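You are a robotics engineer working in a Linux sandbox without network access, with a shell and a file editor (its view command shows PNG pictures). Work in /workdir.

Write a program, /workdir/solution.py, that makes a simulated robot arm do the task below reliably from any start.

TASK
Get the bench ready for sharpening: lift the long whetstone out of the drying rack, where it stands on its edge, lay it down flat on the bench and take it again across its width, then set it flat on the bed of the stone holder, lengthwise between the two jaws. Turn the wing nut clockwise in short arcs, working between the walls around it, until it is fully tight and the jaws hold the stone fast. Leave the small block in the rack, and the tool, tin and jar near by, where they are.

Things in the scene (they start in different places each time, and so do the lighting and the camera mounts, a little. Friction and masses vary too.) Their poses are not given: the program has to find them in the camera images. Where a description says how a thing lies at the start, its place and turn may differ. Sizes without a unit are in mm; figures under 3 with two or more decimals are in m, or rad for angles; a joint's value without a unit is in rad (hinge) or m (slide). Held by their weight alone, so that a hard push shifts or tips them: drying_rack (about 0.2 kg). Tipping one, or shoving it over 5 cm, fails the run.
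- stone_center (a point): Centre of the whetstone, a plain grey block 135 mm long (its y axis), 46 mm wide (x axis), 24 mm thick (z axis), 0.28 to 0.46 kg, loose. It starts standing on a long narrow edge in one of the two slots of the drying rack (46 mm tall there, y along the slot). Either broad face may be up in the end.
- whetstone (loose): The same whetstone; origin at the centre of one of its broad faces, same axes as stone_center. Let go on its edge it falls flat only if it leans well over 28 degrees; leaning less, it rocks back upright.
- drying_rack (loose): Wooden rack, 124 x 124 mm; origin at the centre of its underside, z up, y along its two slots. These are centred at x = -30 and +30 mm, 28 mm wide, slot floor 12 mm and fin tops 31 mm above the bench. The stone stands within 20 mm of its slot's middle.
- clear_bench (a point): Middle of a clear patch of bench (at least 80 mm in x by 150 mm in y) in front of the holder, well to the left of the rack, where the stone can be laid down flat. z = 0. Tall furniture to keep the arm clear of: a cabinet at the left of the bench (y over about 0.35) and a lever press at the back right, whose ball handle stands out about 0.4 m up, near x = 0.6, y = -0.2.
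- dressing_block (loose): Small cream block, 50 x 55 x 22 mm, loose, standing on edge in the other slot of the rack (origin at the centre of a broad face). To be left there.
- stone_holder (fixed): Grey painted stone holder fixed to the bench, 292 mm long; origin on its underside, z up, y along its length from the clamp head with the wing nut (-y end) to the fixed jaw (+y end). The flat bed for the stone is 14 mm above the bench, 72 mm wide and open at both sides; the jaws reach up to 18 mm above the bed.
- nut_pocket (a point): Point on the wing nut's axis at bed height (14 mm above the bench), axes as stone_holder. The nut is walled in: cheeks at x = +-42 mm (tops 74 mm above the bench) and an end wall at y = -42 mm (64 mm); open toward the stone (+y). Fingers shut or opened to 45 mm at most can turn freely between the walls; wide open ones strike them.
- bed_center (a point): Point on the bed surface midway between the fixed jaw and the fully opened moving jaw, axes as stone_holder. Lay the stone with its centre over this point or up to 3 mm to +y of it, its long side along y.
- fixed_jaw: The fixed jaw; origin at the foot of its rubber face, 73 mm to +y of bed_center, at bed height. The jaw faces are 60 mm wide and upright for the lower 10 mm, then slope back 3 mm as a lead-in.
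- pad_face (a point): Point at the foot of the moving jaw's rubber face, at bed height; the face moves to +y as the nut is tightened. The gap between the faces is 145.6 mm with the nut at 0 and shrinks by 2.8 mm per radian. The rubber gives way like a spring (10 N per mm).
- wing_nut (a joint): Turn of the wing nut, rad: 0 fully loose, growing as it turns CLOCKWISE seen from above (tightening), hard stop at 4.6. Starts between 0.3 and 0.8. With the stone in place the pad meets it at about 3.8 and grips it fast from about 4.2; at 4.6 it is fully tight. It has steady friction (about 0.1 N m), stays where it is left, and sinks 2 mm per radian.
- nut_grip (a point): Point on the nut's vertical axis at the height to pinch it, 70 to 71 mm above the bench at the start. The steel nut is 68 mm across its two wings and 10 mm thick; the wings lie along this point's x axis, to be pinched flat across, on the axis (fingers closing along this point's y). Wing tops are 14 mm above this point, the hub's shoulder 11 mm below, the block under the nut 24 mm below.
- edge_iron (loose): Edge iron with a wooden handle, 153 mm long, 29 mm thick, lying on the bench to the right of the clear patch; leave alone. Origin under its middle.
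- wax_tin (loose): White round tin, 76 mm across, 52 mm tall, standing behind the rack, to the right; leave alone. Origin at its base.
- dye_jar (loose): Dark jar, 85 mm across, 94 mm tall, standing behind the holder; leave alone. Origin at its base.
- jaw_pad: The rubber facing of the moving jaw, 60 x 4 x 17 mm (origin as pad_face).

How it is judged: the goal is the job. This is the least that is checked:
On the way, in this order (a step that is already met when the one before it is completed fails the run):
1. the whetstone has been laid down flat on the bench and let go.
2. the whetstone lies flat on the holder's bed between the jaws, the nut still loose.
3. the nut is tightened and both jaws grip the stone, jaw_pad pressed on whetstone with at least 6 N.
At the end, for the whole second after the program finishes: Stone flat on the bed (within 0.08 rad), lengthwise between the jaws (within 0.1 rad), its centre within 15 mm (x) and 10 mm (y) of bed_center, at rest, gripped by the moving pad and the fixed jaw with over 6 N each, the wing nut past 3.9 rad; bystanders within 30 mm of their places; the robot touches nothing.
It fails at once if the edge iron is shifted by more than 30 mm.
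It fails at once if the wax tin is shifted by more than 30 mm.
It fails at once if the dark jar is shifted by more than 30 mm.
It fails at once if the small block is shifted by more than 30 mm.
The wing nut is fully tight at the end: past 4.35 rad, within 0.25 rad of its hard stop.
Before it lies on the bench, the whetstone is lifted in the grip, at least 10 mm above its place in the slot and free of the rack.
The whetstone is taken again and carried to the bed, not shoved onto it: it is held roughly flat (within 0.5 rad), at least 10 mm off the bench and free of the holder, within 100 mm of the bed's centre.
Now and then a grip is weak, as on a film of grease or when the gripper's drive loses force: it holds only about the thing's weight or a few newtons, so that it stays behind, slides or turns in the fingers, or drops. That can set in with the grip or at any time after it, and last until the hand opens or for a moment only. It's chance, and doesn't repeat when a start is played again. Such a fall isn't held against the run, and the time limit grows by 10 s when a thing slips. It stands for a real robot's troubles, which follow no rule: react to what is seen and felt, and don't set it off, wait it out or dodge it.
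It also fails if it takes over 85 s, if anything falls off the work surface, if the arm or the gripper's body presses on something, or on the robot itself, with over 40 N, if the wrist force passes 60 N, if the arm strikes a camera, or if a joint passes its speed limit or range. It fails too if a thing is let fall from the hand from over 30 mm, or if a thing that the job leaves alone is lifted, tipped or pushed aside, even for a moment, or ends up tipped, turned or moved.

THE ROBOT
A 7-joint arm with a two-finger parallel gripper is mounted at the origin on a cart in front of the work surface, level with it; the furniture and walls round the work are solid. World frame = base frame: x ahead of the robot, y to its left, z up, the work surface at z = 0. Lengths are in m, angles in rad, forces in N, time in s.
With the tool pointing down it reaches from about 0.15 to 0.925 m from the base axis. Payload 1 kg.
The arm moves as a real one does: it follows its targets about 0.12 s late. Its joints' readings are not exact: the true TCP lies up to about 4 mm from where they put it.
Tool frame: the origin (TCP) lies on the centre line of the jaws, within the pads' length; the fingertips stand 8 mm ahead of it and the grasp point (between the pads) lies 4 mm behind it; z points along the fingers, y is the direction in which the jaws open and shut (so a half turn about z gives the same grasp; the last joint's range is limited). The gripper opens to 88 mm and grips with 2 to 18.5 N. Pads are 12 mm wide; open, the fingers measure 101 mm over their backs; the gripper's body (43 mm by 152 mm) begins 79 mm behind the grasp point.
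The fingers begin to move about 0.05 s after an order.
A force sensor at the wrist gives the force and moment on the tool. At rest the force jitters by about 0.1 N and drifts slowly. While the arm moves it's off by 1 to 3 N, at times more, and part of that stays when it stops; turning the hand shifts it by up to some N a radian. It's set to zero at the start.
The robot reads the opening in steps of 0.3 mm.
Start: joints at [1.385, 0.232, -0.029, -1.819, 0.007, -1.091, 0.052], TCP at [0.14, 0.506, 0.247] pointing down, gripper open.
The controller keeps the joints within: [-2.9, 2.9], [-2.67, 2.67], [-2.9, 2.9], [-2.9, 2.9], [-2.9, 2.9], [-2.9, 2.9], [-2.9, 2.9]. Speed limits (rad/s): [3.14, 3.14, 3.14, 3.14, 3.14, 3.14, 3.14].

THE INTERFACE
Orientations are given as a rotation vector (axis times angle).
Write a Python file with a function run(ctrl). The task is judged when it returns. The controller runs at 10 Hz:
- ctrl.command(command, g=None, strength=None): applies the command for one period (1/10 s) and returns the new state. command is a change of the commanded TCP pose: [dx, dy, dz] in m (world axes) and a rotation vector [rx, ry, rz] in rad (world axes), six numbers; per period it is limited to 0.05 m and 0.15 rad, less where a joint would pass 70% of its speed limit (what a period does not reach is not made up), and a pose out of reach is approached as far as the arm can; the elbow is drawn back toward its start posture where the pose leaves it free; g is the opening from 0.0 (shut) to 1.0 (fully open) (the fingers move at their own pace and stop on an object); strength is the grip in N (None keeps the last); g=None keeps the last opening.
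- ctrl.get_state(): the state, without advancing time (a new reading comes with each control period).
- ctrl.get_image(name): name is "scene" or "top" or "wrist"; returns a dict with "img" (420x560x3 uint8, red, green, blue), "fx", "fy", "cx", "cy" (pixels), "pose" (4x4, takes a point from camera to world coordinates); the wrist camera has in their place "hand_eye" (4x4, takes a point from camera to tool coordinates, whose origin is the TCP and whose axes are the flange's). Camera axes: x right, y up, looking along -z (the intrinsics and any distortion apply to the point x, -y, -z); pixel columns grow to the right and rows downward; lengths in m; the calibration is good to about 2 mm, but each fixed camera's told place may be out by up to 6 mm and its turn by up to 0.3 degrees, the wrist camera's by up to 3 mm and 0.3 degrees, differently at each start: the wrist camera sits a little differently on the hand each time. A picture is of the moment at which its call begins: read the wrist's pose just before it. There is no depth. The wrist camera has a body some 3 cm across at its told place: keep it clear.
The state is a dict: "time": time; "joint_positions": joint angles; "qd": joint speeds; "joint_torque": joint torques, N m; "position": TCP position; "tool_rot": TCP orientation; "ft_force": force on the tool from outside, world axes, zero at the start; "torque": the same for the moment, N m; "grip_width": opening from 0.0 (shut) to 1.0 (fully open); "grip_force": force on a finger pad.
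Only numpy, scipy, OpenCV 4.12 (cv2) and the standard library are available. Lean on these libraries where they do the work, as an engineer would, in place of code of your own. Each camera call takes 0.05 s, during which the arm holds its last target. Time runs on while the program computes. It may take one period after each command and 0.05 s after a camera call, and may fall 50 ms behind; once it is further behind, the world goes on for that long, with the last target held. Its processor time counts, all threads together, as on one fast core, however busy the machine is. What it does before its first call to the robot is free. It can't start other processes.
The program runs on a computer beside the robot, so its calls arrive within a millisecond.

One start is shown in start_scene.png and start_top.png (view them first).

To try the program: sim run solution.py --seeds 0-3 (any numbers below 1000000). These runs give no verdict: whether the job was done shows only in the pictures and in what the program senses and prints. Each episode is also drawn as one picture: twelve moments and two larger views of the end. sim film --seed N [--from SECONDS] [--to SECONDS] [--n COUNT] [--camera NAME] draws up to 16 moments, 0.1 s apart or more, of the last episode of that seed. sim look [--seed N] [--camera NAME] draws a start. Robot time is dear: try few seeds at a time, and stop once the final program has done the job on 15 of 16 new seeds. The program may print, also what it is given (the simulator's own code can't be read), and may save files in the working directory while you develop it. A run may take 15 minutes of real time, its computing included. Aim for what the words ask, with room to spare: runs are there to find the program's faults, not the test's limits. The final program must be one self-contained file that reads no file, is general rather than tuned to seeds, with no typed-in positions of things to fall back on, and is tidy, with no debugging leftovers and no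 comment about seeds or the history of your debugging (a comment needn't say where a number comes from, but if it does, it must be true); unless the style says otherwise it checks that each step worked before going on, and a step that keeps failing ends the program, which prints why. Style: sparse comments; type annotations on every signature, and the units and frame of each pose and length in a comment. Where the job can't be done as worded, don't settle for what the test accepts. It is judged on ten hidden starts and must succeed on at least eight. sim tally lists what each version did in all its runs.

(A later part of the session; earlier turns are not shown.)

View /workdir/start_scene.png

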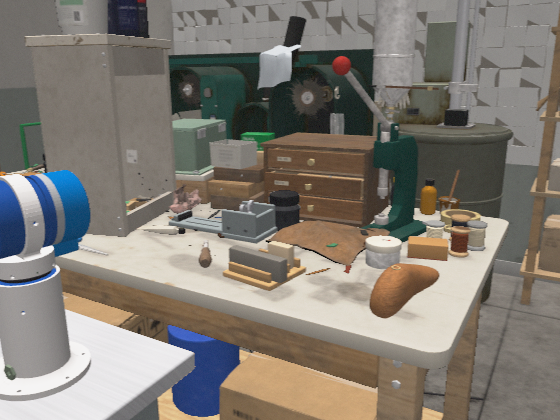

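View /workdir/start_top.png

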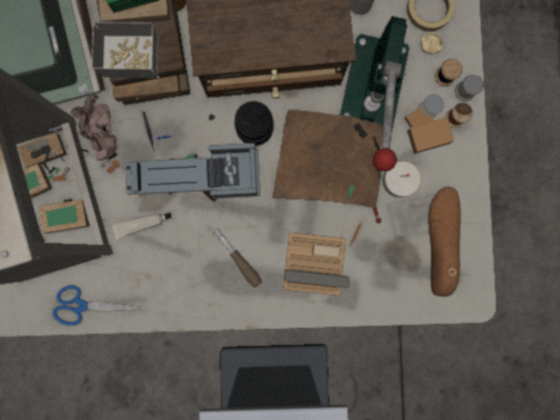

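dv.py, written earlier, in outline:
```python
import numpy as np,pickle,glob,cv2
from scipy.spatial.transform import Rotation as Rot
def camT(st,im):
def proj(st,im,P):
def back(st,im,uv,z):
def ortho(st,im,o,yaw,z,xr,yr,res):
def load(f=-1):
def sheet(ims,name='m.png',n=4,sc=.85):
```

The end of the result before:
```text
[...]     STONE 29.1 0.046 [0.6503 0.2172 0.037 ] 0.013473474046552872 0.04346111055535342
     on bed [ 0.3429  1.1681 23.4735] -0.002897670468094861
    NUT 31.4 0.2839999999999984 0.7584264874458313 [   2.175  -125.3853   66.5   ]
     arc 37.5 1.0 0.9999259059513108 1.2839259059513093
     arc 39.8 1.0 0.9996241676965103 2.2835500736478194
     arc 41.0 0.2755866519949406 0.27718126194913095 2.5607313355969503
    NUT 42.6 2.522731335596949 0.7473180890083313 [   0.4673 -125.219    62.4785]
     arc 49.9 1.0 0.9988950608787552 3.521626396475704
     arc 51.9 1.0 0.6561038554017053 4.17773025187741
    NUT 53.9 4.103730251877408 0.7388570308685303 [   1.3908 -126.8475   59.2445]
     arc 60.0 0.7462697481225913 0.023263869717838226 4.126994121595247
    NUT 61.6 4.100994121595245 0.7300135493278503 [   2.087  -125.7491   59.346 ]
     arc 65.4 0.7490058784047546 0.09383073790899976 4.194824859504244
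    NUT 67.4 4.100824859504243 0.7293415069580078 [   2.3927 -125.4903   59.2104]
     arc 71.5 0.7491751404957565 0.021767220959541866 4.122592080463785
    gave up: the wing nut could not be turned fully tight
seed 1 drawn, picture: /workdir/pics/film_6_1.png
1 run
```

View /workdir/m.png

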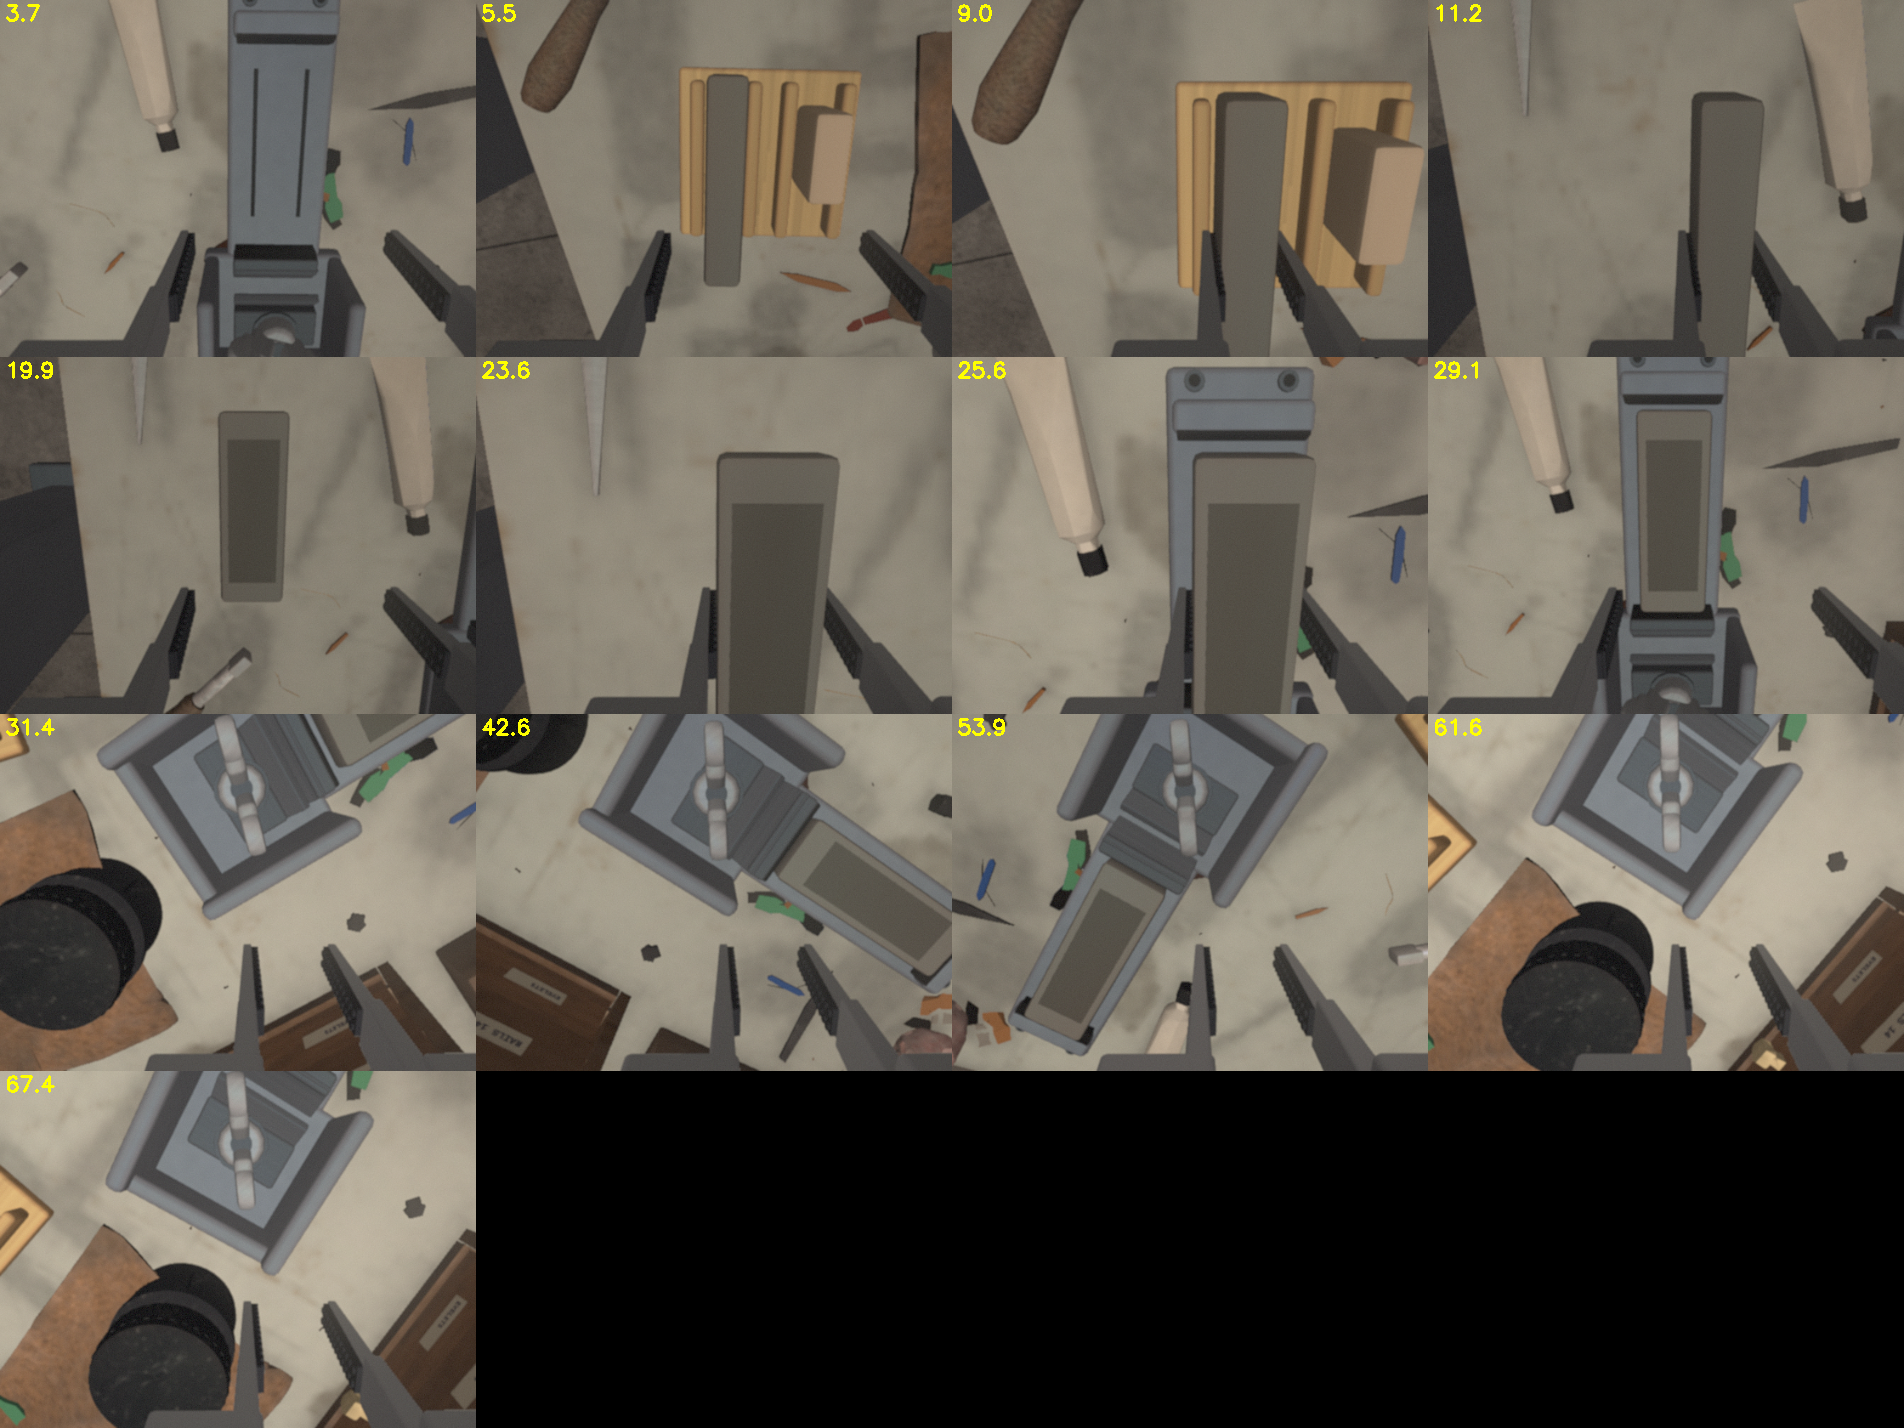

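```bash
cd /workdir; python3 -c "
from dv import *
l=load()[0];dump(l,34,41.3);print();dump(l,48,52.2);print();dump(l,59,60.2);print();dump(l,6.5,17.5)"
```

```text
34.05 [659.4  90.3 102.2] -0.226 [-1.2 -0.1  0.1] [-0.011  0.013  0.004] w29.9 f0.0 q7 0.20
34.15 [658.9  91.  102.2] -0.234 [-1.1  0.2 -0. ] [-0.009  0.012 -0.01 ] w29.9 f0.0 q7 0.22
34.25 [658.5  91.2 102.3] -0.236 [-1.2  0.1  0.3] [ 0.001  0.013 -0.01 ] w29.9 f0.0 q7 0.23
34.35 [658.6  91.  102.1] -0.237 [-1.  -0.2  0.2] [-0.     0.01  -0.008] w29.9 f0.0 q7 0.24
34.45 [658.5  90.7  99.7] -0.238 [-1.   0.3  0.2] [ 0.004  0.005 -0.003] w29.9 f0.0 q7 0.25
34.55 [658.2  90.6  96.4] -0.238 [-1.   0.3  0.3] [-0.009  0.012  0.003] w29.9 f0.0 q7 0.25
34.65 [658.2  90.6  93.3] -0.238 [-1.1  0.   0.5] [ 0.004  0.01  -0.01 ] w29.9 f0.0 q7 0.26
34.75 [658.3  90.6  90.5] -0.238 [-1.3 -0.2  0. ] [ 0.008  0.012 -0.013] w29.9 f0.0 q7 0.27
34.85 [658.4  90.7  87.5] -0.238 [-1.3 -0.1  0. ] [-0.003  0.003 -0.008] w29.9 f0.0 q7 0.27
34.95 [658.4  90.7  83.9] -0.238 [-1.2 -0.2  0.2] [-0.004  0.004 -0.006] w29.9 f0.0 q7 0.28
35.05 [658.3  90.7  80.1] -0.238 [-1.  -0.1 -0. ] [ 0.005 -0.001 -0.005] w29.9 f0.0 q7 0.28
35.15 [658.2  90.7  76.5] -0.238 [-1.  -0.3  0.2] [ 0.011  0.005 -0.004] w29.9 f0.0 q7 0.29
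35.25 [658.   90.7  73.5] -0.238 [-1.3 -0.1 -0.1] [0.    0.009 0.003] w29.9 f0.0 q7 0.29
35.35 [657.9  90.6  71.9] -0.238 [-1.1  0.1  0.1] [ 0.01   0.005 -0.012] w29.9 f0.0 q7 0.30
35.45 [657.8  90.6  71.1] -0.238 [-1.3  0.2  0.2] [-0.003  0.012 -0.007] w25.9 f0.0 q7 0.30
35.55 [657.9  90.6  71.5] -0.238 [-1.3 -0.   0.1] [ 0.029  0.005 -0.004] w9.6 f1.1 q7 0.31
35.65 [657.9  90.6  71.5] -0.238 [-0.7 -0.1 -2. ] [-0.016 -0.114 -0.016] w9.3 f18.5 q7 0.31
35.75 [657.9  90.6  71.5] -0.254 [ 0.2 -0.3 -2.9] [-0.037 -0.19   0.063] w9.3 f18.5 q7 0.33
35.85 [657.8  90.6  71.5] -0.312 [ 1.8 -0.2 -6.8] [-0.158 -0.498  0.129] w9.3 f18.6 q7 0.39
35.95 [657.8  90.6  71.3] -0.386 [ 1.5 -0.4 -4.8] [-0.09  -0.55   0.122] w9.3 f18.6 q7 0.46
36.05 [657.8  90.6  71.1] -0.465 [ 1.4  0.  -5.4] [-0.081 -0.474  0.124] w9.3 f18.6 q7 0.53
36.15 [657.8  90.5  71. ] -0.545 [ 1.   0.2 -5.5] [-0.07 -0.42  0.1 ] w9.3 f18.6 q7 0.60
36.25 [657.8  90.5  70.8] -0.625 [ 0.4  0.2 -4.9] [-0.085 -0.37   0.109] w9.3 f18.6 q7 0.67
36.35 [657.8  90.5  70.6] -0.705 [ 0.9 -0.5 -4.6] [-0.077 -0.328  0.102] w9.3 f18.6 q7 0.75
36.45 [657.8  90.5  70.5] -0.785 [ 0.1 -0.1 -3.9] [-0.095 -0.301  0.098] w9.3 f18.6 q7 0.82
36.55 [657.7  90.4  70.3] -0.865 [ 0.1  0.6 -4.5] [-0.09  -0.251  0.104] w9.3 f18.6 q7 0.90
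36.65 [657.7  90.4  70.1] -0.945 [-0.2  0.4 -3.8] [-0.087 -0.232  0.09 ] w9.3 f18.6 q7 0.97
36.75 [657.7  90.4  70. ] -1.025 [-0.1  0.3 -3.6] [-0.074 -0.206  0.096] w9.3 f18.6 q7 1.04
36.85 [657.7  90.4  69.8] -1.105 [-0.4  0.5 -4.2] [-0.087 -0.177  0.096] w9.3 f18.6 q7 1.12
36.95 [657.7  90.4  69.6] -1.177 [-0.7  0.4 -3.2] [-0.065 -0.132  0.089] w9.3 f18.6 q7 1.19
37.05 [657.6  90.3  69.6] -1.220 [-1.   1.  -3.7] [ 0.07  -0.113  0.093] w9.3 f18.6 q7 1.23
37.15 [657.7  90.4  69.5] -1.233 [-2.4  0.8 -1.4] [-0.036  0.26   0.068] w9.3 f18.6 q7 1.25
37.25 [658.7  90.4  69.9] -1.238 [-0.6  1.2  0.4] [ 0.02  -0.067 -0.027] w13.3 f0.0 q7 1.26
37.35 [659.8  90.7  71.1] -1.238 [-1.2  1.2  0.1] [ 0.012  0.006 -0.022] w21.0 f0.0 q7 1.27
37.45 [660.3  90.9  71.5] -1.238 [-1.3  1.   0.1] [ 0.011  0.005 -0.016] w21.9 f0.0 q7 1.27
37.55 [659.8  90.8  71.1] -1.238 [-1.3  1.2  0.1] [ 0.009  0.001 -0.035] w21.9 f0.0 q7 1.28
37.65 [659.5  90.7  70.8] -1.238 [-1.2  1.   0.1] [ 0.009  0.025 -0.019] w18.0 f0.0 q7 1.29
37.75 [657.9  90.   70.7] -1.239 [-4.6  0.9  2.4] [-0.015  0.664  0.001] w9.3 f18.5 q7 1.29
37.85 [657.9  90.   70.7] -1.238 [-5.4  0.4  3.6] [-0.114  0.789 -0.002] w9.3 f18.5 q7 1.30
37.95 [658.   90.1  70.6] -1.255 [-6.3  0.5  4.2] [-0.142  0.868  0.061] w9.3 f18.6 q7 1.32
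38.05 [657.9  90.1  70.6] -1.312 [-4.7 -0.1 -0.2] [-0.278  0.648  0.104] w9.3 f18.7 q7 1.37
38.15 [657.8  90.   70.5] -1.387 [-3.1  0.8  1.1] [-0.149  0.34   0.078] w9.3 f18.7 q7 1.44
38.25 [657.7  90.   70.3] -1.466 [-2.2  0.3  0.6] [-0.147  0.362  0.084] w9.3 f18.7 q7 1.51
38.35 [657.7  90.   70.1] -1.546 [-2.5  0.1  1.6] [-0.136  0.386  0.094] w9.3 f18.7 q7 1.59
38.45 [657.6  90.   70. ] -1.626 [-3.1  1.6  1.2] [-0.134  0.406  0.108] w9.3 f18.7 q7 1.66
38.55 [657.6  90.   69.8] -1.706 [-2.2  1.2  0.4] [-0.109  0.404  0.076] w9.3 f18.7 q7 1.73
38.65 [657.5  90.   69.6] -1.786 [-2.5  1.3  0.8] [-0.125  0.397  0.093] w9.3 f18.7 q7 1.81
38.75 [657.4  90.   69.5] -1.866 [-2.6  0.6  1.4] [-0.103  0.393  0.082] w9.3 f18.7 q7 1.88
38.85 [657.4  90.1  69.3] -1.946 [-2.3  0.2  0.8] [-0.111  0.402  0.093] w9.3 f18.7 q7 1.96
38.95 [657.3  90.1  69.1] -2.026 [-3.2  1.3  0.9] [-0.088  0.394  0.089] w9.3 f18.7 q7 2.03
39.05 [657.2  90.1  69. ] -2.106 [-3.1  1.4  0.3] [-0.087  0.394  0.082] w9.3 f18.7 q7 2.11
39.15 [657.2  90.1  68.8] -2.177 [-3.   0.9  1.2] [-0.057  0.406  0.077] w9.3 f18.7 q7 2.18
39.25 [657.2  90.1  68.7] -2.220 [-2.8  1.9  0.9] [0.075 0.417 0.066] w9.3 f18.6 q7 2.22
39.35 [657.2  90.2  68.6] -2.233 [-5.5  1.3  3.9] [-0.039  0.913  0.05 ] w9.3 f18.6 q7 2.24
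39.45 [658.5  90.5  68.5] -2.238 [ 0.3  2.5 -0.7] [ 0.018 -0.118 -0.026] w13.3 f0.0 q7 2.25
39.55 [659.1  91.   68.5] -2.237 [-0.7  1.8  0.4] [ 0.014 -0.004 -0.031] w21.0 f0.0 q7 2.26
39.65 [658.9  90.8  68.6] -2.238 [-0.5  1.6  0.1] [ 0.008  0.007 -0.043] w21.9 f0.0 q7 2.27
39.75 [658.4  90.5  68.5] -2.238 [-0.8  1.6  0.3] [ 0.013 -0.008 -0.027] w21.9 f0.0 q7 2.27
39.85 [658.2  90.4  68.6] -2.238 [-0.7  1.7  0.1] [ 0.009  0.002 -0.031] w18.0 f0.0 q7 2.28
39.95 [657.5  90.9  68.5] -2.237 [-1.6  1.5  0.5] [-0.01   0.185  0.065] w9.3 f18.4 q7 2.28
40.05 [657.5  90.9  68.5] -2.237 [-1.8  2.   0.9] [0.097 0.202 0.06 ] w9.3 f18.4 q7 2.29
40.15 [657.5  90.8  68.5] -2.254 [-1.9  2.5  0.4] [0.098 0.18  0.093] w9.3 f18.5 q7 2.31
40.25 [657.5  90.9  68.4] -2.312 [-0.2  2.1 -2.4] [-0.039 -0.013  0.094] w9.3 f18.5 q7 2.37
40.35 [657.5  90.8  68.3] -2.387 [ 0.9  1.4 -1.9] [ 0.06  -0.254  0.089] w9.3 f18.5 q7 2.43
40.45 [657.5  90.8  68.1] -2.456 [ 0.1  1.9 -1.6] [ 0.089 -0.107  0.086] w9.3 f18.5 q7 2.50
40.55 [657.5  90.8  68. ] -2.497 [ 0.2  2.  -2.2] [ 0.133 -0.137  0.077] w9.3 f18.4 q7 2.54
40.65 [657.5  90.8  67.9] -2.509 [-0.9  2.6  2. ] [0.203 0.051 0.067] w9.3 f18.4 q7 2.56
40.75 [658.1  90.6  68.1] -2.513 [-0.3  1.7  0.2] [ 0.013 -0.011 -0.03 ] w13.3 f0.0 q7 2.57
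40.85 [658.5  89.9  68.1] -2.514 [-0.5  1.6  0.1] [ 0.013 -0.005 -0.024] w21.0 f0.0 q7 2.57
40.95 [658.3  89.9  68. ] -2.514 [-0.5  1.4  0.3] [-0.003 -0.01  -0.022] w21.9 f0.0 q7 2.58
41.05 [658.1  90.1  68. ] -2.514 [-0.4  1.8  0.2] [ 0.008  0.006 -0.028] w21.9 f0.0 q7 2.58
41.15 [657.9  90.2  68.2] -2.514 [-0.4  1.7  0.2] [ 0.007 -0.    -0.028] w21.9 f0.0 q7 2.59
41.25 [657.9  90.3  69.8] -2.514 [-0.3  1.8  0. ] [ 0.002  0.006 -0.049] w21.9 f0.0 q7 2.59

48.00 [656.1  89.5  66.5] 0.664 [ 0.9 -1.7 -1.3] [-0.243 -0.205  0.021] w9.6 f18.5 q7 -0.37
48.10 [656.1  89.5  66.5] 0.648 [ 1.5 -2.5 -2. ] [-0.332 -0.313  0.088] w9.6 f18.6 q7 -0.36
48.20 [656.1  89.5  66.4] 0.590 [ 2.3 -1.4 -2.6] [-0.24  -0.291  0.115] w9.6 f18.7 q7 -0.32
48.30 [656.1  89.6  66.2] 0.516 [ 1.  -1.8 -2.3] [-0.225 -0.25   0.116] w9.6 f18.7 q7 -0.26
48.40 [656.   89.7  66.1] 0.437 [ 0.6 -1.  -1.8] [-0.213 -0.198  0.09 ] w9.6 f18.7 q7 -0.19
48.50 [656.   89.9  65.9] 0.358 [ 0.1 -1.3 -1.4] [-0.196 -0.181  0.121] w9.6 f18.7 q7 -0.13
48.60 [655.9  90.   65.7] 0.278 [ 0.1 -1.8 -1.4] [-0.171 -0.125  0.104] w9.6 f18.7 q7 -0.06
48.70 [655.9  90.1  65.6] 0.198 [-0.1 -1.6 -1.6] [-0.141 -0.124  0.125] w9.6 f18.7 q7 0.01
48.80 [655.9  90.3  65.4] 0.118 [ 0.  -1.1 -1.6] [-0.137 -0.087  0.11 ] w9.6 f18.7 q7 0.08
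48.90 [655.9  90.4  65.2] 0.039 [-0.6 -1.1 -0.6] [-0.109 -0.036  0.115] w9.6 f18.7 q7 0.14
49.00 [655.9  90.5  65.1] -0.041 [-0.6 -0.7 -0.6] [-0.083  0.001  0.107] w9.6 f18.7 q7 0.21
49.10 [655.9  90.7  64.9] -0.121 [-0.9 -1.2 -0.5] [-0.072 -0.015  0.107] w9.6 f18.7 q7 0.28
49.20 [655.9  90.8  64.7] -0.201 [-1.3 -0.9 -0.9] [-0.054 -0.015  0.111] w9.6 f18.7 q7 0.35
49.30 [655.9  90.9  64.6] -0.272 [-0.8 -0.7 -0.5] [-0.012 -0.013  0.114] w9.6 f18.7 q7 0.41
49.40 [655.9  91.   64.5] -0.315 [-0.9 -0.2 -1. ] [ 0.002 -0.006  0.114] w9.6 f18.7 q7 0.45
49.50 [655.9  91.   64.5] -0.329 [-1.1  0.2 -1.2] [ 0.058 -0.019  0.094] w9.6 f18.7 q7 0.46
49.60 [656.1  90.8  64.4] -0.333 [-1.4  0.3  0.1] [ 0.015 -0.008 -0.003] w13.6 f0.0 q7 0.47
49.70 [656.4  90.4  64.2] -0.335 [-1.1 -0.2  0.1] [ 0.007  0.011 -0.002] w21.0 f0.0 q7 0.47
49.80 [656.8  90.3  64.6] -0.335 [-1.1  0.1  0.2] [ 0.007  0.018 -0.011] w21.9 f0.0 q7 0.48
49.90 [657.4  90.3  65.1] -0.335 [-1.2  0.   0.5] [-0.003 -0.003 -0.025] w21.9 f0.0 q7 0.48
50.00 [657.2  90.1  65.2] -0.335 [-1.2  0.2  0.4] [ 0.01   0.007 -0.011] w18.0 f0.0 q7 0.48
50.10 [657.2  90.6  65.2] -0.334 [-0.5  0.1  0.2] [-0.006 -0.128  0.074] w9.3 f18.5 q7 0.48
50.20 [657.2  90.6  65.2] -0.334 [-0.5  0.5 -0.2] [ 0.107 -0.193  0.07 ] w9.3 f18.5 q7 0.49
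50.30 [657.2  90.6  65.2] -0.350 [ 0.2 -0.3 -1.1] [-0.042 -0.306  0.108] w9.3 f18.5 q7 0.50
50.40 [657.1  90.6  65.1] -0.408 [ 2.9  0.4 -3.1] [ 0.076 -0.758  0.134] w9.3 f18.6 q7 0.55
50.50 [657.1  90.6  65. ] -0.483 [ 2.1  0.2 -3. ] [ 0.073 -0.599  0.133] w9.3 f18.6 q7 0.62
50.60 [657.1  90.7  64.8] -0.562 [ 2.4  0.6 -3.2] [ 0.075 -0.524  0.159] w9.3 f18.6 q7 0.69
50.70 [657.2  90.7  64.6] -0.641 [ 1.4  1.  -2.9] [ 0.074 -0.476  0.165] w9.3 f18.6 q7 0.76
50.80 [657.2  90.7  64.5] -0.721 [ 1.1  1.1 -2.6] [ 0.062 -0.434  0.165] w9.3 f18.6 q7 0.83
50.90 [657.2  90.7  64.3] -0.801 [ 1.4  1.4 -1.7] [ 0.065 -0.388  0.18 ] w9.3 f18.7 q7 0.90
51.00 [657.2  90.8  64.1] -0.881 [ 0.5  1.1 -1.8] [ 0.065 -0.349  0.171] w9.3 f18.7 q7 0.97
51.10 [657.2  90.8  64. ] -0.961 [ 0.4  1.2 -2. ] [ 0.062 -0.317  0.194] w9.3 f18.7 q7 1.04
51.20 [657.3  90.8  63.9] -1.039 [ 0.1  1.8 -1.3] [ 0.05  -0.223  0.374] w10.3 f20.8 q7 1.11
51.30 [657.2  90.9  63.9] -1.074 [-1.7  2.9  1.5] [0.303 0.03  0.418] w10.6 f22.2 q7 1.15
51.40 [657.3  90.9  63.9] -1.020 [-2.4  0.9  2.7] [0.047 0.23  0.219] w10.0 f19.2 q7 1.11
51.50 [657.3  90.8  63.9] -0.997 [-3.1  1.4  3.5] [0.134 0.37  0.18 ] w10.0 f18.7 q7 1.09
51.60 [658.   90.6  63.6] -0.992 [-1.3  0.7  0.2] [-0.007 -0.029 -0.015] w14.0 f0.0 q7 1.09
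51.70 [657.8  89.7  63. ] -0.991 [-1.4  0.8  0.1] [-0.004  0.003 -0.02 ] w21.0 f0.0 q7 1.09
51.80 [657.8  89.7  62.9] -0.991 [-1.3  0.9  0.2] [ 0.024  0.023 -0.012] w21.9 f0.0 q7 1.10
51.90 [657.8  90.   63.1] -0.990 [-1.4  0.7  0.4] [-0.007  0.001 -0.021] w21.9 f0.0 q7 1.10
52.00 [657.8  90.2  63.4] -0.990 [-1.5  0.7  0.2] [ 0.005 -0.003 -0.024] w21.9 f0.0 q7 1.10
52.10 [657.7  90.3  65.1] -0.990 [-1.3  0.4 -0.1] [ 0.005  0.003 -0.016] w21.9 f0.0 q7 1.11
52.20 [656.6  90.2  69.7] -0.990 [-1.5  0.4 -0.2] [ 0.005  0.013 -0.011] w21.9 f0.0 q7 1.11

59.05 [657.5  89.9  64.6] 2.226 [ 5.9  4.4 -4.2] [ 0.68  -0.812 -0.009] w9.6 f2.9 q7 -1.92
59.15 [657.6  90.   64.5] 2.226 [ 2.2  1.6 -2. ] [ 0.153 -0.309 -0.001] w9.3 f18.5 q7 -1.93
59.25 [657.6  90.   64.6] 2.211 [ 2.7  2.1 -2.4] [ 0.16  -0.405  0.074] w9.3 f18.5 q7 -1.92
59.35 [657.6  90.   64.5] 2.155 [ 2.1  1.5 -1.7] [ 0.22  -0.329  0.297] w9.6 f19.3 q7 -1.87
59.45 [657.6  90.1  64.5] 2.125 [ 1.8  1.5 -1.3] [ 0.154 -0.236  0.342] w10.0 f20.3 q7 -1.85
59.55 [657.6  90.1  64.5] 2.175 [-0.1  1.4  1.2] [0.126 0.151 0.188] w9.3 f18.8 q7 -1.90
59.65 [657.7  90.   64.4] 2.197 [-0.1  1.7  1.6] [0.142 0.126 0.131] w9.3 f18.6 q7 -1.92
59.75 [657.7  89.7  64.4] 2.202 [ 0.5  0.8 -0.1] [ 0.004 -0.016  0.001] w13.3 f0.0 q7 -1.92
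59.85 [657.6  88.4  64.4] 2.202 [0.3 0.6 0.3] [ 0.01  -0.026 -0.015] w21.0 f0.0 q7 -1.93
59.95 [657.2  88.2  64.4] 2.202 [0.6 0.6 0.1] [ 0.003 -0.002 -0.016] w21.9 f0.0 q7 -1.93
60.05 [656.8  88.4  64.4] 2.203 [ 0.2  0.5 -0. ] [ 0.007 -0.004 -0.016] w21.9 f0.0 q7 -1.93
60.15 [657.1  88.8  64.8] 2.204 [ 0.3  0.7 -0.1] [-0.012 -0.005 -0.007] w21.9 f0.0 q7 -1.94

6.52 [464.9 -75.5  69.7] 1.347 [ 0.  -0.1 -0. ] [ 0.001 -0.007  0.008] w45.9 f0.0 q7 -1.51
6.62 [465.  -75.7  69.3] 1.347 [ 0.1  0.1 -0. ] [-0.005 -0.005 -0.005] w45.9 f0.0 q7 -1.51
6.72 [465.  -75.8  69.1] 1.347 [ 0.1 -0.   0.1] [ 0.003 -0.007 -0.011] w45.9 f0.0 q7 -1.51
6.82 [465.1 -75.9  68.8] 1.347 [ 0.2  0.2 -0.1] [-0.009 -0.016 -0.006] w45.9 f0.0 q7 -1.51
6.92 [465.3 -75.9  66.6] 1.347 [-0.4  0.4 -0.1] [ 0.004 -0.    -0.008] w45.9 f0.0 q7 -1.51
7.02 [465.  -75.9  63.2] 1.347 [0.2 0.  0.1] [ 0.007  0.011 -0.007] w45.9 f0.0 q7 -1.51
7.12 [464.9 -75.9  59.7] 1.347 [-0.4  0.6  0.3] [ 0.006 -0.007  0.01 ] w45.9 f0.0 q7 -1.51
7.22 [464.9 -75.9  56.2] 1.347 [ 0.1  0.3 -0.1] [ 0.002 -0.004  0.004] w45.9 f0.0 q7 -1.51
7.32 [464.9 -75.9  52.9] 1.347 [-0.2 -0.3  0.2] [-0.016 -0.006  0.   ] w45.9 f0.0 q7 -1.51
7.42 [465.  -75.9  49.5] 1.347 [-0.  -0.1 -0. ] [ 0.    -0.013  0.005] w45.9 f0.0 q7 -1.51
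7.52 [465.  -75.9  46.1] 1.347 [-0.2  0.1  0.3] [ 0.013 -0.012 -0.008] w45.9 f0.0 q7 -1.51
7.62 [464.8 -75.9  43.2] 1.347 [-0.2  0.1 -0.4] [ 0.004 -0.     0.01 ] w45.9 f0.0 q7 -1.51
7.72 [464.8 -75.9  42.3] 1.347 [0.2 0.1 0.2] [ 0.001 -0.008  0.002] w45.9 f0.0 q7 -1.51
7.82 [464.9 -75.9  42.2] 1.347 [0.1 0.1 0.3] [ 0.002  0.003 -0.007] w41.9 f0.0 q7 -1.50
7.92 [464.9 -75.9  42.1] 1.347 [0.  0.  0.1] [-0.007 -0.014 -0.   ] w30.9 f0.0 q7 -1.50
8.02 [464.8 -75.9  42. ] 1.347 [0.2 0.1 0.3] [-0.005 -0.005 -0.006] w29.3 f0.0 q7 -1.50
8.12 [464.8 -75.9  41.9] 1.347 [0.1 0.  0.3] [ 0.005  0.001 -0.011] w28.9 f0.0 q7 -1.50
8.22 [464.8 -75.9  41.8] 1.347 [ 0.2  0.2 -0. ] [ 0.012 -0.013  0.007] w24.9 f0.0 q7 -1.50
8.32 [464.9 -75.9  41.8] 1.347 [ 0.4 -0.1 -1.1] [-0.028 -0.097 -0.004] w23.9 f18.5 q7 -1.50
8.42 [464.8 -75.9  41.8] 1.347 [ 0.6 -0.1 -1.7] [-0.017 -0.105 -0.006] w23.9 f18.5 q7 -1.50
8.52 [464.5 -75.8  41.8] 1.347 [ 0.   0.1 -3.4] [ 0.016 -0.028  0.005] w23.9 f18.5 q7 -1.50
8.62 [463.8 -75.6  42.7] 1.347 [ 0.2  0.4 -4. ] [-0.008 -0.015 -0.003] w23.9 f18.5 q7 -1.50
8.72 [463.1 -75.6  45.9] 1.347 [ 0.4 -0.1 -4.3] [-0.036 -0.098 -0.02 ] w23.9 f18.5 q7 -1.50
8.82 [463.3 -75.7  50.9] 1.347 [ 0.  -0.3 -3.5] [ 0.013  0.005 -0.001] w23.9 f18.5 q7 -1.49
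8.92 [464.3 -75.8  55.2] 1.347 [-0.5  0.2 -3.6] [-0.006 -0.012  0.   ] w23.9 f18.5 q7 -1.49
9.02 [464.7 -75.9  57. ] 1.347 [ 0.1  0.  -3.8] [ 0.01  -0.001 -0.025] w23.9 f18.5 q7 -1.49
9.17 [464.5 -75.8  57.4] 1.347 [-0.1 -0.1 -3.9] [-0.002 -0.003 -0.008] w23.9 f18.5 q7 -1.49
9.27 [464.4 -75.8  59.2] 1.347 [ 0.1  0.3 -4. ] [ 0.002  0.007 -0.009] w23.9 f18.5 q7 -1.49
9.37 [464.6 -75.9  63.7] 1.347 [ 0.1 -0.3 -3.6] [0.005 0.001 0.012] w23.9 f18.5 q7 -1.49
9.47 [465.2 -76.   68.6] 1.347 [ 0.   0.3 -3.6] [-0.01  -0.006 -0.011] w23.9 f18.5 q7 -1.49
9.57 [465.3 -76.   71.3] 1.346 [ 0.2 -0.  -3.2] [-0.02  -0.001 -0.01 ] w23.9 f18.5 q7 -1.49
9.67 [465.6 -73.4  71.9] 1.346 [ 0.1 -0.7 -3.7] [-0.076  0.019  0.   ] w23.9 f18.5 q7 -1.48
9.77 [466.9 -63.5  72.2] 1.353 [ 0.3 -0.7 -2.9] [-0.081 -0.018  0.01 ] w23.9 f18.5 q7 -1.46
9.87 [467.4 -45.8  71.9] 1.367 [ 0.7 -0.3 -3.2] [-0.045  0.016  0.008] w23.9 f18.5 q7 -1.43
9.97 [468.6 -24.6  71.9] 1.384 [-0.4  0.1 -4.5] [ 0.006 -0.018  0.002] w23.9 f18.5 q7 -1.40
10.07 [469.8  -2.8  71.8] 1.401 [ 1.1  0.2 -3.6] [-0.015 -0.011 -0.013] w23.9 f18.5 q7 -1.37
10.17 [470.1  18.9  71.7] 1.417 [-0.2  0.5 -2.7] [ 0.007 -0.001 -0.002] w23.9 f18.5 q7 -1.33
10.27 [471.   40.5  72.2] 1.433 [ 1.  -0.6 -2.5] [ 0.001  0.01  -0.005] w23.9 f18.5 q7 -1.30
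10.37 [472.4  62.2  72.5] 1.449 [ 0.4 -0.3 -3. ] [ 0.007 -0.009 -0.003] w23.9 f18.5 q7 -1.26
10.47 [473.6  83.9  72.5] 1.465 [ 0.3 -0.3 -3.5] [ 0.002 -0.006 -0.011] w23.9 f18.5 q7 -1.23
10.57 [474.8 105.5  72.5] 1.481 [ 0.2  0.2 -4.5] [0.007 0.003 0.008] w23.9 f18.5 q7 -1.20
10.67 [476.  127.2  72.5] 1.497 [-0.4  0.1 -3.5] [-0.006  0.006 -0.023] w23.9 f18.5 q7 -1.17
10.77 [477.1 148.8  72.5] 1.513 [-0.6  0.7 -4. ] [-0.004 -0.012  0.004] w23.9 f18.5 q7 -1.14
10.87 [478.3 170.5  72.5] 1.529 [-1.1  0.3 -3.4] [ 0.01  -0.003 -0.01 ] w23.9 f18.5 q7 -1.11
10.97 [479.6 191.8  72.5] 1.545 [ 0.2  0.6 -2.4] [ 0.029 -0.003  0.003] w23.9 f18.5 q7 -1.09
11.07 [480.8 210.6  72.4] 1.559 [-0.8  1.  -2.9] [ 0.072 -0.012  0.001] w23.9 f18.5 q7 -1.07
11.17 [481.6 222.5  72. ] 1.568 [ 0.3  0.7 -3.6] [ 0.105 -0.009 -0.004] w23.9 f18.5 q7 -1.06
11.32 [481.6 227.8  71.4] 1.572 [ 0.3  0.7 -3.4] [ 0.022 -0.026  0.   ] w23.9 f18.5 q7 -1.05
11.42 [481.8 228.4  69.5] 1.572 [ 0.4  0.4 -3.6] [0.001 0.008 0.002] w23.9 f18.5 q7 -1.05
11.52 [483.5 228.6  64.2] 1.571 [ 0.8 -0.1 -3.4] [ 0.03  -0.065  0.004] w23.9 f18.5 q7 -1.05
11.62 [483.2 228.   54.4] 1.570 [-0.6  0.  -3.8] [-0.015 -0.013 -0.016] w23.9 f18.5 q7 -1.05
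11.72 [482.  227.3  45.4] 1.570 [ 0.3 -0.6 -4. ] [-0.011  0.013 -0.011] w23.9 f18.5 q7 -1.05
11.82 [482.  227.3  41.8] 1.570 [ 0.4  0.4 -3.7] [ 0.006 -0.011 -0.005] w23.9 f18.5 q7 -1.05
11.92 [482.  227.3  40.6] 1.569 [ 0.4  0.4 -3.5] [ 0.009  0.    -0.006] w23.9 f18.5 q7 -1.04
12.02 [480.6 227.1  40.8] 1.569 [ 1.3 -0.2 -3.7] [-0.009  0.04  -0.001] w23.9 f18.5 q7 -1.01
12.12 [478.7 227.   41.3] 1.569 [ 0.5  0.6 -3.9] [ 0.01   0.1   -0.003] w23.9 f18.5 q7 -0.97
12.22 [476.5 226.9  41.8] 1.569 [ 0.5  0.4 -2.9] [ 0.001  0.192 -0.002] w23.9 f18.5 q7 -0.91
12.32 [474.2 226.9  42.4] 1.569 [-0.1 -0.2 -3.7] [-0.018  0.269 -0.01 ] w23.9 f18.5 q7 -0.85
12.42 [472.6 227.4  43.4] 1.569 [-0.2 -0.1 -2.7] [0.013 0.281 0.   ] w23.9 f18.5 q7 -0.80
12.52 [471.1 227.8  43.5] 1.570 [-0.4  0.5 -2.4] [0.014 0.332 0.011] w23.9 f18.5 q7 -0.75
12.62 [469.4 227.9  43.2] 1.570 [ 0.3  0.3 -3. ] [ 0.014  0.376 -0.009] w23.9 f18.5 q7 -0.70
12.72 [467.6 228.   42.9] 1.570 [-0.5 -0.3 -2.6] [0.008 0.414 0.016] w23.9 f18.5 q7 -0.67
12.82 [465.9 228.2  42.5] 1.571 [ 0.2  0.2 -3.3] [-0.002  0.464  0.009] w23.9 f18.5 q7 -0.65
12.92 [464.2 228.5  42.3] 1.571 [ 0.3  0.3 -2.7] [-0.001  0.503 -0.01 ] w23.9 f18.5 q7 -0.64
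13.02 [462.7 228.7  42. ] 1.572 [-0.4 -0.3 -3.1] [ 0.008  0.539 -0.004] w23.9 f18.5 q7 -0.64
13.12 [461.1 229.   41.7] 1.572 [-0.2  0.8 -3. ] [ 0.013  0.584 -0.001] w23.9 f18.5 q7 -0.64
13.22 [459.7 229.2  41.2] 1.572 [ 0.4 -0.1 -2.7] [0.012 0.632 0.012] w23.9 f18.5 q7 -0.65
13.32 [458.2 229.4  40.7] 1.572 [ 0.1  0.8 -3.3] [-0.021  0.656 -0.007] w23.9 f18.5 q7 -0.66
13.42 [456.8 229.5  39.9] 1.573 [-0.6 -0.1 -3.5] [0.002 0.693 0.006] w23.9 f18.5 q7 -0.67
13.52 [455.4 229.5  39. ] 1.574 [-0.5  0.2 -3.4] [0.008 0.725 0.003] w23.9 f18.5 q7 -0.68
13.62 [454.5 229.4  38.6] 1.575 [-0.8  0.2 -3.8] [0.007 0.774 0.028] w23.9 f18.5 q7 -0.69
13.72 [455.3 228.5  39.9] 1.573 [-0.5 -0.2 -3.5] [-0.027  0.707 -0.032] w23.9 f18.5 q7 -0.71
13.82 [455.4 228.4  39.4] 1.573 [-0.2  0.1 -3.6] [-0.     0.757  0.01 ] w23.9 f18.5 q7 -0.72
13.92 [455.2 228.1  37. ] 1.572 [-0.7  0.4 -3.2] [0.002 0.738 0.009] w23.9 f18.5 q7 -0.74
14.02 [455.1 227.6  34.6] 1.571 [-0.4 -0.  -3.7] [0.008 0.749 0.005] w23.9 f18.5 q7 -0.75
14.12 [455.1 227.   33.4] 1.570 [-0.4  0.2 -3.4] [0.01  0.757 0.007] w23.9 f18.5 q7 -0.76
14.22 [455.  226.6  33.2] 1.570 [-0.4  0.2 -3.4] [0.016 0.721 0.013] w23.9 f18.5 q7 -0.78
14.32 [454.9 226.4  33.3] 1.569 [-0.7  0.1 -3.3] [-0.005  0.729  0.002] w23.9 f18.5 q7 -0.79
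14.42 [455.2 226.9  33.3] 1.570 [-0.8  0.2 -3.5] [0.015 0.737 0.002] w23.9 f18.5 q7 -0.80
14.52 [455.8 228.1  33.6] 1.571 [-0.7  0.5 -3.3] [0.024 0.737 0.013] w23.9 f18.5 q7 -0.82
14.62 [456.1 228.6  33.6] 1.572 [-0.5  0.4 -3.4] [-0.003  0.719  0.024] w23.9 f18.5 q7 -0.83
14.72 [456.1 228.5  33.6] 1.572 [-0.6  0.2 -3.3] [ 0.012  0.735 -0.002] w23.9 f18.5 q7 -0.84
14.82 [456.  228.5  33.6] 1.572 [-0.5  0.2 -3.4] [0.005 0.738 0.013] w23.9 f18.5 q7 -0.85
14.92 [455.9 228.2  33.6] 1.571 [-0.5  0.4 -3.4] [0.004 0.733 0.015] w23.9 f18.5 q7 -0.86
15.02 [455.9 228.   33.6] 1.571 [-0.5 -0.  -3.3] [-0.008  0.756  0.003] w23.9 f18.5 q7 -0.87
15.12 [455.8 227.8  33.6] 1.571 [-0.7  0.3 -3.3] [0.013 0.745 0.009] w23.9 f18.5 q7 -0.88
15.22 [455.7 227.7  33.4] 1.571 [-0.7  0.3 -3.4] [0.009 0.733 0.014] w23.9 f18.5 q7 -0.88
15.32 [455.6 227.6  32.6] 1.571 [-0.5  0.5 -3.6] [-0.001  0.745  0.01 ] w23.9 f18.5 q7 -0.89
15.42 [455.7 227.7  31.6] 1.571 [-0.3  0.1 -3.1] [0.01  0.752 0.01 ] w23.9 f18.5 q7 -0.90
15.52 [455.7 227.8  30.6] 1.571 [-0.4  0.4 -3.3] [0.007 0.742 0.012] w23.9 f18.5 q7 -0.90
15.62 [455.8 227.8  29.6] 1.571 [-0.6  0.1 -3.4] [0.008 0.739 0.006] w23.9 f18.5 q7 -0.91
15.72 [455.8 227.8  28.6] 1.571 [-0.5  0.3 -3.5] [0.005 0.749 0.012] w23.9 f18.5 q7 -0.91
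15.82 [456.  227.7  28. ] 1.570 [-0.9  0.1 -1.9] [0.073 0.536 0.022] w23.9 f18.5 q7 -0.92
15.92 [456.6 227.7  27.7] 1.570 [-1.5  0.3  1.1] [0.159 0.235 0.041] w23.9 f18.5 q7 -0.92
16.02 [457.  227.7  27.7] 1.570 [-1.6 -0.   1.8] [ 0.129  0.138 -0.008] w23.9 f18.5 q7 -0.93
16.12 [456.9 227.8  27.8] 1.571 [-0.7 -0.1 -1.1] [-0.002  0.387 -0.003] w27.6 f0.5 q7 -0.94
16.22 [456.7 227.9  27.7] 1.571 [-0.5 -0.2 -1. ] [-0.009  0.37  -0.006] w31.6 f0.5 q7 -0.94
16.32 [456.7 227.9  27.7] 1.571 [-0.3  0.2 -1. ] [-0.001  0.355  0.001] w31.9 f0.5 q7 -0.95
16.42 [456.6 227.9  27.7] 1.571 [-0.5  0.1 -1.1] [-0.011  0.374 -0.   ] w31.9 f0.5 q7 -0.95
16.52 [456.5 228.   28.3] 1.571 [-0.7  0.1 -1.1] [0.026 0.366 0.011] w31.9 f0.5 q7 -0.95
16.62 [455.1 228.6  29.1] 1.571 [-0.   0.  -0.8] [-0.023  0.364 -0.011] w31.9 f0.5 q7 -0.96
16.72 [451.9 228.9  31. ] 1.572 [-0.6  0.5 -0.9] [0.016 0.378 0.006] w31.9 f0.4 q7 -0.96
16.82 [448.7 228.6  34.2] 1.572 [-0.6  0.5 -1.1] [0.007 0.362 0.012] w31.9 f0.4 q7 -0.97
16.92 [445.3 228.3  37.4] 1.571 [-0.   0.1 -0.6] [0.004 0.397 0.014] w31.9 f0.4 q7 -0.97
17.02 [442.  228.2  40.4] 1.571 [-0.3  0.2 -0.8] [0.008 0.385 0.012] w31.9 f0.4 q7 -0.98
17.12 [438.8 228.2  43.6] 1.571 [-0.3  0.3  0.1] [-0.01   0.239  0.015] w31.9 f0.0 q7 -0.98
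17.22 [435.6 228.   46.8] 1.571 [-0.5  0.4 -0.1] [-0.002  0.242 -0.001] w31.9 f0.0 q7 -0.99
17.32 [432.3 228.   49.6] 1.571 [-0.2 -0.  -0.1] [0.007 0.232 0.029] w31.9 f0.0 q7 -0.99
17.42 [429.4 228.   51.9] 1.571 [-0.6  0.1  0. ] [0.017 0.24  0.017] w31.9 f0.0 q7 -0.99
```

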